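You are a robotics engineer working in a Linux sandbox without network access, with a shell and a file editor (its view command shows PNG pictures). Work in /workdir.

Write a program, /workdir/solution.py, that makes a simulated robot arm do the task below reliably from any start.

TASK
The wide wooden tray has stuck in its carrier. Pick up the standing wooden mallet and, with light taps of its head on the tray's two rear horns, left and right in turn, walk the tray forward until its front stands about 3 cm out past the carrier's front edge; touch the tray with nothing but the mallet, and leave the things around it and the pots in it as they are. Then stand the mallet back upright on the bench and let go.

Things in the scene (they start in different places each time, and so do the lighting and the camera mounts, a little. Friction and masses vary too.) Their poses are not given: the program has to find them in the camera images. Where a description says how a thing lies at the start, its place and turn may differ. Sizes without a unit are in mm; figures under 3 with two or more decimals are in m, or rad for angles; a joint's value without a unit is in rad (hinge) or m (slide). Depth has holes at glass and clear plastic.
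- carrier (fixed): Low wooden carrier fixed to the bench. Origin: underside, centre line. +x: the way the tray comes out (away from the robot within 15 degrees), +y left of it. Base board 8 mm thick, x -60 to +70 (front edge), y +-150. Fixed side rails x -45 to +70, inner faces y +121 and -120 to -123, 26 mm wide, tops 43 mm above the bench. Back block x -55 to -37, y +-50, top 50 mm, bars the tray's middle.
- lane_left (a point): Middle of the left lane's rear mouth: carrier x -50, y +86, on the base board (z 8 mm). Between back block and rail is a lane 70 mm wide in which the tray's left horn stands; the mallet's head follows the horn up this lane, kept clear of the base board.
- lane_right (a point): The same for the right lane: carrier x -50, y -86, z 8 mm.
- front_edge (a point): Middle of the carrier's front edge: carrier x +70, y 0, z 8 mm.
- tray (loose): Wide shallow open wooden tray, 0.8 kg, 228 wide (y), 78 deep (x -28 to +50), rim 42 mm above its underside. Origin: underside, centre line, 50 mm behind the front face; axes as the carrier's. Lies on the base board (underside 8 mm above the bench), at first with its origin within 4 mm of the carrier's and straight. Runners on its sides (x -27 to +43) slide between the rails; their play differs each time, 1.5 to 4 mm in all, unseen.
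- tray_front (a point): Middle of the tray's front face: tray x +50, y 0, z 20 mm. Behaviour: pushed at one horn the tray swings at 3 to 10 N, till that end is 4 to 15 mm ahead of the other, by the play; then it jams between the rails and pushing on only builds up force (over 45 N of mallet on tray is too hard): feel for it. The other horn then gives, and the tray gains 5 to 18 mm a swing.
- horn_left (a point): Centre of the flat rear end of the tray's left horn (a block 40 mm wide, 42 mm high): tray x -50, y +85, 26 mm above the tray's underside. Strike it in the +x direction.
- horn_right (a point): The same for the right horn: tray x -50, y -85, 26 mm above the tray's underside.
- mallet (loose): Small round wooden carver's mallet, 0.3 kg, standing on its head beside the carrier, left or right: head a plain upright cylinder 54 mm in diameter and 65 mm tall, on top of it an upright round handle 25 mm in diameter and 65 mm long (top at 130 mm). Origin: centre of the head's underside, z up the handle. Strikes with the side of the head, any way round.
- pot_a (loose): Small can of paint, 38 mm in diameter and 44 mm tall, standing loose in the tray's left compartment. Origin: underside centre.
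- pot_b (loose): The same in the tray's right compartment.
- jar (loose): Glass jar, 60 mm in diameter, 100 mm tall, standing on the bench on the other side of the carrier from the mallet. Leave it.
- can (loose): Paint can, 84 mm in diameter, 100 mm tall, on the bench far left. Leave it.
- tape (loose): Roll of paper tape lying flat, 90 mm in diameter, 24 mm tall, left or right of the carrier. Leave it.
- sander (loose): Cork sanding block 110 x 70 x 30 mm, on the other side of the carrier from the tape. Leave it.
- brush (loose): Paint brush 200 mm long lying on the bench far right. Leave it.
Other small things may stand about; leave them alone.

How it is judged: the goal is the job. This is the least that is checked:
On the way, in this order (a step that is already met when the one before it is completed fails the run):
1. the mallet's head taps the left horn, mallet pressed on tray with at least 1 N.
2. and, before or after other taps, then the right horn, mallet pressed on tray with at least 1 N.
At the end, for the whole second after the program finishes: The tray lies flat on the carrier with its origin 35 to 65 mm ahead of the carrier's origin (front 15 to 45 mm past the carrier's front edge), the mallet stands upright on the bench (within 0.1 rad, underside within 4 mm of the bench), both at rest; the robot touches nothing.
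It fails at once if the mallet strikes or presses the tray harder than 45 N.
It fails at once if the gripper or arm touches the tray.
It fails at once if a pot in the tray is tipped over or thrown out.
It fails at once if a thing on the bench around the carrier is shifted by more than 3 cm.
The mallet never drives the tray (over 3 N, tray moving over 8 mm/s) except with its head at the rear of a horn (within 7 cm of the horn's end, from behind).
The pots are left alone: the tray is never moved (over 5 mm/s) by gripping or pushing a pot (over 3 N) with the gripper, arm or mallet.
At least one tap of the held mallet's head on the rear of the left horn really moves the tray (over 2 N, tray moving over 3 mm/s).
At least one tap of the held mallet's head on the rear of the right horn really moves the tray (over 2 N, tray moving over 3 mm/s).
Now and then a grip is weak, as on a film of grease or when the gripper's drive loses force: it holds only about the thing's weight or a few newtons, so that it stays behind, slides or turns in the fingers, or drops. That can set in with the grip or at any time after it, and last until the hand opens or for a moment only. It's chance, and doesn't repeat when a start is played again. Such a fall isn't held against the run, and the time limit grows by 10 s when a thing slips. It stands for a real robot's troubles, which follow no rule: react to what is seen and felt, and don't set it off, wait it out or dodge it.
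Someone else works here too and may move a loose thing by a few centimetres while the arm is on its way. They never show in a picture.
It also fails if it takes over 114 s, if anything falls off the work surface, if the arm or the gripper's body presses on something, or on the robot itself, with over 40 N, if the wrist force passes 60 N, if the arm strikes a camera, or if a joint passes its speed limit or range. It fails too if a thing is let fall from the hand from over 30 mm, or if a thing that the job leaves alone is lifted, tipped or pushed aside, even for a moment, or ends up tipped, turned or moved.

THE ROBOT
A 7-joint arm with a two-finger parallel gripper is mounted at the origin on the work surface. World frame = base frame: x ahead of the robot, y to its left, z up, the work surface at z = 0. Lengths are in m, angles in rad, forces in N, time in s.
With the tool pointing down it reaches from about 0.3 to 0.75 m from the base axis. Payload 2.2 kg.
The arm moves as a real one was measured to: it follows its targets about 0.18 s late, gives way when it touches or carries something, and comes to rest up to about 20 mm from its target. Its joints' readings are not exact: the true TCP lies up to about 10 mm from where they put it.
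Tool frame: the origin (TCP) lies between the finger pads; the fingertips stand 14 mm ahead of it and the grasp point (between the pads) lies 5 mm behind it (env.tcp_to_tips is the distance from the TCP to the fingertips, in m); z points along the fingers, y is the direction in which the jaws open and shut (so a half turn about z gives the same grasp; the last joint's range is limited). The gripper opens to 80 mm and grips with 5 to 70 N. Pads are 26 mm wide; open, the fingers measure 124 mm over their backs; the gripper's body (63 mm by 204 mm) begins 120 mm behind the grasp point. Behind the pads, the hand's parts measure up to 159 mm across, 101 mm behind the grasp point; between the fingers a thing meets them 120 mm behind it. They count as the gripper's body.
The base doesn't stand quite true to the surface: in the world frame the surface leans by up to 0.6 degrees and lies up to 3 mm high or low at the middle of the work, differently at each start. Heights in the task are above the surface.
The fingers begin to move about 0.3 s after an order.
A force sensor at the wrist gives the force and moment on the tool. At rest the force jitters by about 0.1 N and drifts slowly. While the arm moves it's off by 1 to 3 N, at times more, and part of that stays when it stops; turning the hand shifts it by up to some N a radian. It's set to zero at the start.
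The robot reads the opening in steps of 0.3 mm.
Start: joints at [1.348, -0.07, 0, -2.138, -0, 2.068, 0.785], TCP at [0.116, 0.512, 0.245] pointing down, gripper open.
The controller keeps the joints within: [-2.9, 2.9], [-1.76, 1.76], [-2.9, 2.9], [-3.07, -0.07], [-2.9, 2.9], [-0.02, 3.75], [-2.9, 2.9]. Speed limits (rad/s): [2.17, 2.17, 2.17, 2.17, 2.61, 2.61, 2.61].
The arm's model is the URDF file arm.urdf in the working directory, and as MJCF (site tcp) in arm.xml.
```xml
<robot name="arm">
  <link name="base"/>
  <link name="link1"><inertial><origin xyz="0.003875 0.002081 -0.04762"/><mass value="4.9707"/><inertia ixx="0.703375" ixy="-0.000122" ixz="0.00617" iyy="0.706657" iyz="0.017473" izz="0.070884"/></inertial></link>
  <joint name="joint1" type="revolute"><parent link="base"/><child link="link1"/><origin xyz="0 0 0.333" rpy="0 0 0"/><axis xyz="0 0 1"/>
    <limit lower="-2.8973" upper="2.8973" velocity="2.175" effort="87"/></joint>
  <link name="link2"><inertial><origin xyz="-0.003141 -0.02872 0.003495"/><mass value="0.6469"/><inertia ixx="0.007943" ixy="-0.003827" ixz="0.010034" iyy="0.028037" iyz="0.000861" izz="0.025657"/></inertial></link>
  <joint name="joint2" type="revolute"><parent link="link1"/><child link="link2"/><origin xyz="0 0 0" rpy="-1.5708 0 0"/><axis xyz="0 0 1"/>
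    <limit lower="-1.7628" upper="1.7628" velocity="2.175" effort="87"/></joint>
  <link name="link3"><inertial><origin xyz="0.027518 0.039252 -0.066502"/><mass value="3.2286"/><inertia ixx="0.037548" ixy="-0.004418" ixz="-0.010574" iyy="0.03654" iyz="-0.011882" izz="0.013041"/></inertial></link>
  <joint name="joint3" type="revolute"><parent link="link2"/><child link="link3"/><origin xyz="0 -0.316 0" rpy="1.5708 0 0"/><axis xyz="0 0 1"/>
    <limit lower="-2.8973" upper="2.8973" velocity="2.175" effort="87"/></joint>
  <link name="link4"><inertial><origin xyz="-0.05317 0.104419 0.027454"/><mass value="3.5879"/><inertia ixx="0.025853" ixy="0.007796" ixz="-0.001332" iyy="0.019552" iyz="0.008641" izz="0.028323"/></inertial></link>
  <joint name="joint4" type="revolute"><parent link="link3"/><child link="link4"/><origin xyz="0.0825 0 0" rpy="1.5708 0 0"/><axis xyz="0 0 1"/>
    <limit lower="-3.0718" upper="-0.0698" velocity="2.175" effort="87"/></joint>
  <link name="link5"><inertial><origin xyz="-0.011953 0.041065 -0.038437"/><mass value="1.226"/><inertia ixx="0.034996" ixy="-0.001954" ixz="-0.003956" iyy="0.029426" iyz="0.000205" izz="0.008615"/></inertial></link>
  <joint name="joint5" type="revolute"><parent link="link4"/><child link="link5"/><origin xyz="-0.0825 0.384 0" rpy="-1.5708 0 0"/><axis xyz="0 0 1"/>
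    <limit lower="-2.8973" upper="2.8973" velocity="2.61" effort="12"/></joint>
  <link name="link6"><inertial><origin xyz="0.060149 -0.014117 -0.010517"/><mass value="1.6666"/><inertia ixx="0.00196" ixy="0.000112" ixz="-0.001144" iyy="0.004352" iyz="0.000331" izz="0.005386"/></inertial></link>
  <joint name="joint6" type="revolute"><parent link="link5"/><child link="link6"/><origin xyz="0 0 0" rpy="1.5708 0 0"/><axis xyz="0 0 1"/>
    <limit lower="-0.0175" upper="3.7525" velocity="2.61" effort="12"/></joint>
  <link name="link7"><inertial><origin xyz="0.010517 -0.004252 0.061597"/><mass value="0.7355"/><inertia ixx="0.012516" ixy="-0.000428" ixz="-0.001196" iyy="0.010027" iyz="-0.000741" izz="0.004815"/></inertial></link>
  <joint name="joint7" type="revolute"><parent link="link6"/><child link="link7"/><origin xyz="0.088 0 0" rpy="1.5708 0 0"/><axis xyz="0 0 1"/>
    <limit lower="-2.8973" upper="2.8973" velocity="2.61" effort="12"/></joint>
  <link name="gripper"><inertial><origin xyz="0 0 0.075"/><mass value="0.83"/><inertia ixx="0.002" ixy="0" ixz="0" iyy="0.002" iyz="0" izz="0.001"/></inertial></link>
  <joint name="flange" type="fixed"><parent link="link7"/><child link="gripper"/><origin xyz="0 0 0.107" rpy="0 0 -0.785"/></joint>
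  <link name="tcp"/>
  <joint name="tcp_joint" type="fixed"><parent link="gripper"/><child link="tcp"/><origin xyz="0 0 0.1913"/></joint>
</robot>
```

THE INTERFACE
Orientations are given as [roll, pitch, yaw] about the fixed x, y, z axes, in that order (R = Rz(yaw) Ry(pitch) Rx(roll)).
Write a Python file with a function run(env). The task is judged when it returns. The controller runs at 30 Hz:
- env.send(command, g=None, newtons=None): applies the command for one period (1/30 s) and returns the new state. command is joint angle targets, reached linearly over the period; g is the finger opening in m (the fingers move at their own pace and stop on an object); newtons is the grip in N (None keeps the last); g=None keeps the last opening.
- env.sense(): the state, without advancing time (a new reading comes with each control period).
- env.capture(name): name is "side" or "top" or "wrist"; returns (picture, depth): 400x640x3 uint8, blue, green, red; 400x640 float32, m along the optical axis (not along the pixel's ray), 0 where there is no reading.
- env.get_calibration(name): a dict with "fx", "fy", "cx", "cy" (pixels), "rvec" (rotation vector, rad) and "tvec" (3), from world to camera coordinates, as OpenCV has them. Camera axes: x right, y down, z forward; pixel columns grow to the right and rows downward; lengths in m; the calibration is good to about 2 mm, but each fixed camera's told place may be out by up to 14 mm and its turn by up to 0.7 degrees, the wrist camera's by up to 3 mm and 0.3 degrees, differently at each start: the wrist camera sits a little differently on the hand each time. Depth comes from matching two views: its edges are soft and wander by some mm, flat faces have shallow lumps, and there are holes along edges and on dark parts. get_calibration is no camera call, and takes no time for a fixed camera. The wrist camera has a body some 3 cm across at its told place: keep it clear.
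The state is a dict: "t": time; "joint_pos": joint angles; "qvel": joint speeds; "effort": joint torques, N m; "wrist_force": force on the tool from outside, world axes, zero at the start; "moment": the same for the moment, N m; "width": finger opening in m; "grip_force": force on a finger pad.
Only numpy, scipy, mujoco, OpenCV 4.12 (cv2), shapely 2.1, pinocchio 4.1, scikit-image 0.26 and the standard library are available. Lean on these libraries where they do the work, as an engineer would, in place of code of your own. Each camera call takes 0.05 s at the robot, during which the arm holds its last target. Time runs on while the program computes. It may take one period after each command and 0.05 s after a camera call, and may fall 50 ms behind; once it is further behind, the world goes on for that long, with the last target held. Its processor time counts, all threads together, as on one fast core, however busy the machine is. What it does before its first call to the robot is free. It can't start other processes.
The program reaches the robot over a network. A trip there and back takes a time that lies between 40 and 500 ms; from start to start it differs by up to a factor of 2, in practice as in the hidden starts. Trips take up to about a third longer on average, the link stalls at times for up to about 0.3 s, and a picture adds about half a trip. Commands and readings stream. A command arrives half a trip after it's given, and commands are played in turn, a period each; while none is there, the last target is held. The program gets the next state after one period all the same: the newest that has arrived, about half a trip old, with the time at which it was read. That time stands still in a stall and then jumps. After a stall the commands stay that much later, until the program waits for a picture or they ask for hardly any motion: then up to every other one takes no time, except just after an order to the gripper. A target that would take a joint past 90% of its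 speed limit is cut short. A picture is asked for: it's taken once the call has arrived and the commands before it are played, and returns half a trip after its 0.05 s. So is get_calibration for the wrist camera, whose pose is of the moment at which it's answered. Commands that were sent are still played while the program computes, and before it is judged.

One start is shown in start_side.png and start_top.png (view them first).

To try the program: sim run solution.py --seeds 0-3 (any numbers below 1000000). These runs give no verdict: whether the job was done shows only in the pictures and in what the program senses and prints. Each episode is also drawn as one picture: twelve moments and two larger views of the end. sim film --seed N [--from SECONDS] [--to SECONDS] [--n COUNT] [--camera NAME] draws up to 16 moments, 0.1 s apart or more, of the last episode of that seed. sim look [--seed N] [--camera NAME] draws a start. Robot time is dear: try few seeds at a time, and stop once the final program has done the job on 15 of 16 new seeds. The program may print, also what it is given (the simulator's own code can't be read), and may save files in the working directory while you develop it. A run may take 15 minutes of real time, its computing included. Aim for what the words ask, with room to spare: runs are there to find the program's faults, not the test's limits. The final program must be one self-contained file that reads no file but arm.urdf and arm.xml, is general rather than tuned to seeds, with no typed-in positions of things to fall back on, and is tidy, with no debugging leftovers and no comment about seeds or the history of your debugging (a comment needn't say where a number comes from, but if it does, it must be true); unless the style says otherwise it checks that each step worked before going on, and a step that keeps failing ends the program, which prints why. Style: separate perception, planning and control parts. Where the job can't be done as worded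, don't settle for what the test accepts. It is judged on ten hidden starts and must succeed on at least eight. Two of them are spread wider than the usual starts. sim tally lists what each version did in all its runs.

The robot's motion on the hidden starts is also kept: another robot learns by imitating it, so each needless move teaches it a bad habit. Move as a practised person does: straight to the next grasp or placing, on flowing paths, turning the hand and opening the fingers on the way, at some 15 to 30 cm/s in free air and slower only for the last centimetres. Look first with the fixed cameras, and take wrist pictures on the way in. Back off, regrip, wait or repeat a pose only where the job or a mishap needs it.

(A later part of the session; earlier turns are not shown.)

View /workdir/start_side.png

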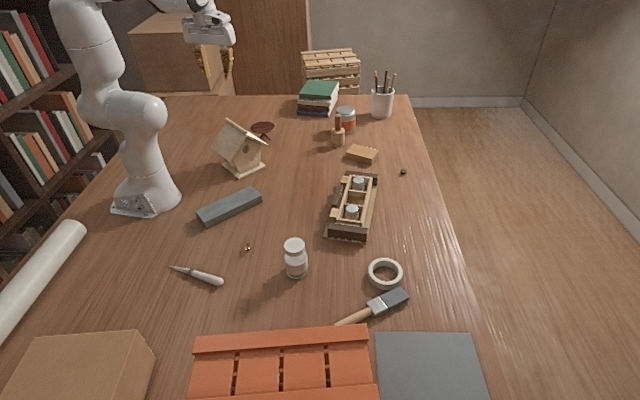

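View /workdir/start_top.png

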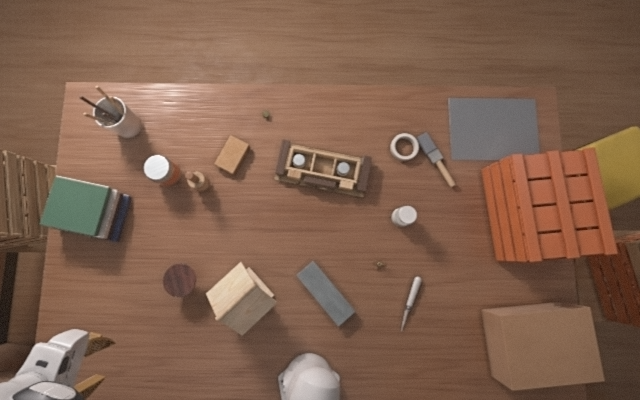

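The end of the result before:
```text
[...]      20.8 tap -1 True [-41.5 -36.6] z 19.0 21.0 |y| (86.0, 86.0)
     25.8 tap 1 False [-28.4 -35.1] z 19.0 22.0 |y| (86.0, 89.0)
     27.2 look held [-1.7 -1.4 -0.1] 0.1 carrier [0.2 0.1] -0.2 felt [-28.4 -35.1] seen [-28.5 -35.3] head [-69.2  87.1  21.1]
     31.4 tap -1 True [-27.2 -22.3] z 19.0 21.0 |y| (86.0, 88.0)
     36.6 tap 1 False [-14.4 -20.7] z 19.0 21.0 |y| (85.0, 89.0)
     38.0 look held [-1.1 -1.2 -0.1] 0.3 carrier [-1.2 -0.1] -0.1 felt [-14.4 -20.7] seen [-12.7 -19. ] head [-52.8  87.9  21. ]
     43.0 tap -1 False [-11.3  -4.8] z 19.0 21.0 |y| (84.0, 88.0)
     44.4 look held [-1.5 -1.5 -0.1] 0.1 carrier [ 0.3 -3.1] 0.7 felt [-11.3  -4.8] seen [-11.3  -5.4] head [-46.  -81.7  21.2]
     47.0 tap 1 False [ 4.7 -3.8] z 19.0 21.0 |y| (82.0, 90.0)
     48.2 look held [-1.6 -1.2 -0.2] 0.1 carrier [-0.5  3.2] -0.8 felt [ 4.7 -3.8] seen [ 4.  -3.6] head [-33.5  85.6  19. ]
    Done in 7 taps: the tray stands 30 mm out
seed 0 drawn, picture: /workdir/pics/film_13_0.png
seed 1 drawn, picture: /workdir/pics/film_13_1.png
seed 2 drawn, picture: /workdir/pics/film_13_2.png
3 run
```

```bash
cd /workdir; sed -i "s/name = 'data\/log_%d.pkl' % (time.time() \* 1000)/import os; name = 'data\/log_%d_%s.pkl' % (time.time() % 1e5, os.urandom(2).hex())/" dev/logtail.py
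cat > dev/tr.py <<'E'
import sys;sys.path.insert(0,'.')
from solution import *
import pickle
np.set_printoptions(precision=1,suppress=True,linewidth=200)
log,tr=pickle.load(open(sys.argv[1],'rb'));S=[l for l in log if l[0]=='send']
class E:
    def sense(s):return S[0][3]
arm=Arm(E())
for (r,p,a,rest,h,hold,n),l in list(zip(tr,S))[::int(sys.argv[4])]:
    if float(sys.argv[2])<r['t']<float(sys.argv[3]):
        d=arm.kinematics(l[1])[0][:3,3]-arm.kinematics(r['joint_pos'])[0][:3,3]
        print('%.2f'%r['t'],p[:3,3]*1e3,a[:3,3]*1e3,'p%.1f'%np.degrees(a[0,2]),'F',r['wrist_force']-rest,'M',r['moment'].round(2)*10,'cmd',d*1e3,'w%.1f g%.0f'%(r['width']*1e3,r['grip_force']),'%.1f %.1f'%(h[1]*1e3,h[-1]*1e3))
E
python dev/tr.py data/log_1799220298765.pkl 20 27 3
```

```text
20.08 [-26.9 -87.   21. ] [-62.7 -85.9  19.2] p1.8 F [-8.9  1.2  1.2] M [ 2.7 29.9  0.6] cmd [31.1 -5.8 18.2] w22.1 g70 -41.5 -36.6
20.20 [-26.6 -87.   21. ] [-62.5 -85.8  19.2] p1.9 F [-11.7   1.4   2.9] M [ 2.4 39.1  0.8] cmd [31.5 -6.  17.9] w22.1 g70 -41.5 -36.6
20.29 [-22.4 -87.   21. ] [-62.4 -85.8  19.2] p2.1 F [-12.1   1.5   2.5] M [ 4.3 38.9  1. ] cmd [41.8 -7.5 14.7] w22.1 g70 -41.5 -36.6
20.40 [-21.6 -87.   21. ] [-62.4 -85.8  19.2] p2.1 F [-11.9   1.7   3.2] M [ 4.5 39.9  0.9] cmd [38.7 -7.  18.8] w22.1 g70 -41.5 -36.6
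20.49 [-21.6 -87.   21. ] [-62.4 -85.8  19.2] p2.1 F [-11.9   1.6   3.1] M [ 4.2 39.5  1. ] cmd [36.9 -7.1 18.8] w22.1 g70 -41.5 -36.6
20.59 [-21.6 -87.   21. ] [-62.4 -85.8  19.2] p2.1 F [-11.9   1.3   3.4] M [ 4.2 39.5  1. ] cmd [35.2 -6.4 19.2] w22.1 g70 -41.5 -36.6
20.70 [-21.6 -87.   21. ] [-62.4 -85.8  19.2] p2.1 F [-11.9   1.6   3.2] M [ 4.3 39.6  1. ] cmd [35.3 -6.5 19.1] w22.1 g70 -41.5 -36.6
20.80 [-21.1 -87.   21. ] [-62.4 -85.8  19.2] p2.1 F [-13.4   1.4   4. ] M [ 3.6 44.5  1.1] cmd [36.5 -6.9 18.5] w22.1 g70 -41.5 -36.6
20.89 [-24.5 -87.   21. ] [-62.2 -85.8  19.3] p2.2 F [-13.5   1.7   3. ] M [ 5.  44.2  1.2] cmd [28.3 -4.6 21.4] w22.1 g70 -41.5 -36.6
20.99 [-34.9 -87.   21. ] [-62.3 -85.8  19.3] p2.2 F [-13.6   1.7   3.3] M [ 5.  45.1  1.1] cmd [12.2 -2.6 22.3] w22.1 g70 -41.5 -36.6
21.08 [-49.8 -87.   21. ] [-62.3 -85.8  19.3] p2.2 F [-13.3   1.9   3.5] M [ 5.1 45.   1.1] cmd [-3.9  1.1 20.1] w22.1 g70 -41.5 -36.6
21.20 [-64.7 -86.9  21. ] [-62.3 -85.8  19.3] p2.2 F [-13.5   1.7   3.4] M [ 5.  45.   1.1] cmd [-16.    3.7  16.8] w22.1 g70 -41.5 -36.6
21.28 [-78.1 -83.3  21. ] [-62.3 -85.8  19.3] p2.2 F [-13.6   1.7   3.4] M [ 5.  44.9  1. ] cmd [-27.1  10.5  15.4] w22.1 g70 -41.5 -36.6
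21.39 [-87.8 -73.1  21. ] [-62.3 -85.8  19.2] p2.2 F [-10.8   0.9   1.9] M [ 2.2 36.6  0.7] cmd [-28.8  28.8  14. ] w22.1 g70 -41.5 -36.6
21.50 [-93.3 -56.6  21. ] [-62.6 -85.9  19. ] p1.9 F [-4.8  0.8 -1.1] M [ 1.5 18.7  0.4] cmd [-28.7  46.   13.3] w22.1 g70 -41.5 -36.6
21.60 [-94.  -33.8  21. ] [-62.8 -85.9  18.6] p0.7 F [-1.   0.  -0.6] M [-0.2  0.9  0. ] cmd [-20.4  67.2  11.6] w22.1 g70 -41.5 -36.6
21.69 [-94.   -9.9  21. ] [-63.8 -86.   20. ] p-0.4 F [-0.1 -0.3  1. ] M [-0.7 -1.2 -0.1] cmd [-13.   88.   10.9] w22.1 g70 -41.4 -36.4
21.79 [-94.  14.  21.] [-70.6 -85.6  21.3] p-0.6 F [-0.3 -1.2 -0.3] M [-1.5  0.4 -0. ] cmd [ -0.5 106.9  10.5] w22.1 g70 -41.4 -36.4
21.89 [-94.   37.9  21. ] [-82.5 -82.2  21.4] p-0.4 F [ 0.  -2.7  1.3] M [-2.6  1.9 -0. ] cmd [ 14.  123.6  10.8] w22.1 g70 -41.4 -36.4
21.99 [-92.8  60.7  21. ] [-92.1 -72.1  20.8] p-0.2 F [-0.2 -2.  -0.4] M [-2.4  2.1 -0.1] cmd [ 31.1 131.2   8.3] w22.1 g70 -41.4 -36.4
22.09 [-86.9  76.7  21. ] [-97.3 -57.9  20.2] p0.0 F [-0.5 -1.7  0.7] M [-1.9  2.1  0.1] cmd [ 45.9 122.3   4.9] w22.1 g70 -41.4 -36.4
22.20 [-77.6  85.   21. ] [-99.  -33.2  19.9] p0.1 F [-0.4 -0.   0.8] M [-0.4  0.3  0. ] cmd [ 52.4 100.    5.8] w22.1 g70 -41.4 -36.4
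22.29 [-68.5  87.   21. ] [-98.1  -5.9  20. ] p0.1 F [-0.5  0.1 -0.2] M [-0.  -0.  -0.1] cmd [55.9 77.6  8.1] w22.1 g70 -41.4 -36.4
22.40 [-62.5  87.   21. ] [-97.6  18.   20.3] p0.1 F [-0.2 -0.2  1.4] M [-0.3  0.3 -0. ] cmd [51.5 51.3 11.5] w22.1 g70 -41.4 -36.4
22.48 [-56.5  87.   21. ] [-97.3  39.4  20.5] p0.1 F [-0.1  0.9 -1. ] M [ 0.2  1.  -0. ] cmd [54.3 31.3 10.3] w22.1 g70 -41.4 -36.4
22.60 [-50.5  87.   21. ] [-96.6  61.8  20.4] p0.1 F [-0.5  0.4 -0.5] M [2.3 1.3 0. ] cmd [53.   6.7 11.4] w22.1 g70 -41.4 -36.4
22.70 [-44.5  87.   21. ] [-91.7  79.6  20.2] p0.5 F [-0.6  2.4  0.6] M [ 2.4  0.9 -0.1] cmd [49.  -6.1 12.5] w22.1 g70 -41.4 -36.4
22.79 [-38.5  87.   21. ] [-81.9  87.2  20.4] p0.6 F [-0.8  0.9  0.4] M [ 1.4 -0.6 -0. ] cmd [ 43.5 -10.   13.4] w22.1 g70 -41.4 -36.4
22.89 [-34.8  87.   21. ] [-72.1  88.6  20.4] p0.5 F [-1.4  0.2  2.2] M [2.2 6.3 0.4] cmd [35.9 -9.  15.6] w22.1 g70 -41.4 -36.4
23.00 [-34.8  87.   21. ] [-65.4  88.6  19.8] p0.6 F [-2.8  0.7  0.3] M [1.9 6.5 0.1] cmd [27.7 -6.3 18.5] w22.1 g70 -38.7 -36.2
23.10 [-34.8  87.   21. ] [-62.4  88.7  19.1] p0.7 F [-2.2  1.1 -0.4] M [2.5 6.5 0.2] cmd [23.3 -5.7 17.4] w22.1 g70 -36.1 -35.9
23.20 [-34.8  87.   21. ] [-59.1  88.9  19.2] p0.6 F [-1.8  1.5 -0.4] M [2.7 6.9 0.2] cmd [19.5 -5.3 16.5] w22.1 g70 -32.9 -35.6
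23.29 [-34.8  87.   21. ] [-54.5  89.3  19.8] p0.5 F [-5.6  2.   1.6] M [ 5.2 18.5  0.2] cmd [17.3 -4.9 15.6] w22.1 g70 -28.4 -35.1
23.40 [-30.  87.  21.] [-54.5  89.2  19.8] p0.9 F [-6.3  2.7  0.9] M [ 6.1 22.4  0.3] cmd [27.3 -7.3 10.8] w22.1 g70 -28.4 -35.1
23.49 [-27.9  87.   21. ] [-54.5  89.2  19.8] p0.9 F [-6.7  2.2  1. ] M [ 6.  22.   0.3] cmd [29.5 -8.  14.3] w22.1 g70 -28.4 -35.1
23.60 [-27.8  87.   21. ] [-54.6  89.2  19.8] p0.9 F [-6.1  2.2  1.1] M [ 5.6 18.9  0.4] cmd [25.2 -6.3 16.6] w22.1 g70 -28.4 -35.1
23.69 [-27.8  87.   21. ] [-54.6  89.2  19.8] p0.9 F [-6.   2.1  1.1] M [ 5.5 19.1  0.3] cmd [23.7 -6.3 16.3] w22.1 g70 -28.4 -35.1
23.80 [-27.8  87.   21. ] [-54.6  89.2  19.8] p0.9 F [-5.7  2.3  1.2] M [ 5.6 19.   0.3] cmd [23.6 -6.3 16.2] w22.1 g70 -28.4 -35.1
23.89 [-27.8  87.   21. ] [-54.5  89.2  19.8] p0.9 F [-7.3  2.3  2. ] M [ 5.5 22.6  0.3] cmd [23.5 -6.2 16.3] w22.1 g70 -28.4 -35.1
23.99 [-24.6  87.   21. ] [-54.5  89.1  19.6] p1.3 F [-8.8  2.6  2.4] M [ 7.7 29.8  0.3] cmd [30.5 -7.8 13.2] w22.1 g70 -28.4 -35.1
24.10 [-22.9  87.   21. ] [-54.5  89.1  19.4] p1.6 F [-7.7  2.4 -0.1] M [ 6.7 26.5  0.2] cmd [32.4 -8.4 15.7] w22.1 g70 -28.4 -35.1
24.20 [-22.9  87.   21. ] [-54.6  89.1  19.3] p1.6 F [-7.5  2.4  0.8] M [ 6.3 24.8  0.2] cmd [28.3 -7.1 17.8] w22.1 g70 -28.4 -35.1
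24.30 [-22.9  87.   21. ] [-54.6  89.1  19.3] p1.6 F [-7.3  2.7  0.7] M [ 6.2 24.6  0.2] cmd [27.  -7.  17.6] w22.1 g70 -28.4 -35.1
24.39 [-22.9  87.   21. ] [-54.6  89.1  19.3] p1.6 F [-7.3  2.4  0.4] M [ 6.3 24.7  0.3] cmd [27.  -7.  17.6] w22.1 g70 -28.4 -35.1
24.48 [-22.9  87.   21. ] [-54.6  89.1  19.3] p1.6 F [-8.8  2.7  2.8] M [ 6.8 28.5  0.3] cmd [26.9 -7.  17.6] w22.1 g70 -28.4 -35.1
24.60 [-21.2  87.   21. ] [-54.5  89.1  19.2] p1.8 F [-10.    2.9   3.4] M [ 8.4 34.3  0.3] cmd [30.8 -7.8 15.9] w22.1 g70 -28.4 -35.1
24.69 [-19.8  87.   21. ] [-54.4  89.1  19.1] p1.9 F [-9.8  2.7  2.1] M [ 8.1 33.3  0.3] cmd [34.8 -8.8 15.7] w22.1 g70 -28.4 -35.1
24.80 [-19.8  87.   21. ] [-54.5  89.1  19.1] p1.9 F [-9.4  2.9  2.5] M [ 7.9 32.   0.2] cmd [30.6 -7.6 18.5] w22.1 g70 -28.4 -35.1
24.90 [-19.8  87.   21. ] [-54.5  89.1  19.1] p1.9 F [-9.6  2.8  2.5] M [ 7.9 32.   0.3] cmd [29.  -7.5 18.5] w22.1 g70 -28.4 -35.1
24.99 [-19.8  87.   21. ] [-54.5  89.1  19.1] p1.9 F [-9.6  3.   2.6] M [ 7.9 32.   0.3] cmd [29.2 -7.5 18.3] w22.1 g70 -28.4 -35.1
25.09 [-19.8  87.   21. ] [-54.5  89.1  19.1] p1.9 F [-9.6  2.4  2.7] M [ 7.9 32.1  0.2] cmd [29.2 -7.5 18.3] w22.1 g70 -28.4 -35.1
25.19 [-19.5  87.   21. ] [-54.4  89.1  19.1] p1.9 F [-10.9   3.    3.5] M [ 8.6 37.2  0.3] cmd [29.7 -7.7 18.1] w22.1 g70 -28.4 -35.1
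25.30 [-17.6  87.   21. ] [-54.4  89.1  19.1] p1.9 F [-10.9   2.9   3. ] M [ 8.6 36.8  0.3] cmd [36.5 -9.1 15.8] w22.1 g70 -28.4 -35.1
25.40 [-17.5  87.   21. ] [-54.4  89.1  19.1] p1.9 F [-10.9   3.    3.3] M [ 8.6 36.8  0.3] cmd [33.5 -8.3 18.4] w22.1 g70 -28.4 -35.1
25.49 [-17.3  87.   21. ] [-54.4  89.1  19.1] p1.9 F [-10.9   2.8   3.1] M [ 8.6 36.7  0.3] cmd [32.1 -8.1 18.4] w22.1 g70 -28.4 -35.1
25.60 [-17.3  87.   21. ] [-54.4  89.1  19.1] p1.9 F [-10.9   2.6   3.2] M [ 8.6 36.8  0.2] cmd [32.1 -8.1 18.5] w22.1 g70 -28.4 -35.1
25.69 [-17.3  87.   21. ] [-54.4  89.1  19.1] p1.9 F [-10.9   2.8   3.3] M [ 8.6 36.8  0.3] cmd [31.2 -8.  18.8] w22.1 g70 -28.4 -35.1
25.79 [-17.3  87.   21. ] [-54.4  89.1  19.1] p1.9 F [-11.1   2.9   2.9] M [ 8.7 36.6  0.2] cmd [31.2 -8.  18.8] w22.1 g70 -28.4 -35.1
25.90 [-20.8  87.   21. ] [-54.3  89.1  19.1] p1.9 F [-10.9   2.8   3. ] M [ 9.  37.6  0.3] cmd [23.3 -6.3 21.3] w22.1 g70 -28.4 -35.1
25.99 [-31.1  87.   21. ] [-54.3  89.1  19.1] p1.9 F [-11.    2.8   2.9] M [ 9.  37.6  0.3] cmd [ 9.1 -2.1 22. ] w22.1 g70 -28.4 -35.1
26.10 [-45.8  87.   21. ] [-54.3  89.1  19.1] p1.9 F [-11.1   2.9   3. ] M [ 8.9 37.6  0.3] cmd [-7.5  1.8 20.2] w22.1 g70 -28.4 -35.1
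26.19 [-58.2  87.   21. ] [-54.3  89.1  19.1] p1.9 F [-10.9   2.9   3.1] M [ 9.  37.6  0.3] cmd [-16.6   3.6  15.6] w22.1 g70 -28.4 -35.1
26.29 [-64.  87.  21.] [-54.3  89.1  19.1] p1.9 F [-11.1   3.1   3.2] M [ 8.9 37.6  0.3] cmd [-16.    3.3  11.1] w22.1 g70 -28.4 -35.1
26.39 [-64.3  87.   21. ] [-54.4  89.1  19. ] p1.9 F [-8.3  2.5  1.1] M [ 7.9 29.1  0.2] cmd [-12.9   1.7  10.5] w22.1 g70 -28.4 -35.1
26.50 [-64.3  87.   21. ] [-54.5  89.   18.9] p1.6 F [-3.9  2.6 -1. ] M [ 6.4 13.7  0.2] cmd [-10.3   1.   12.1] w22.1 g70 -28.4 -35.1
```

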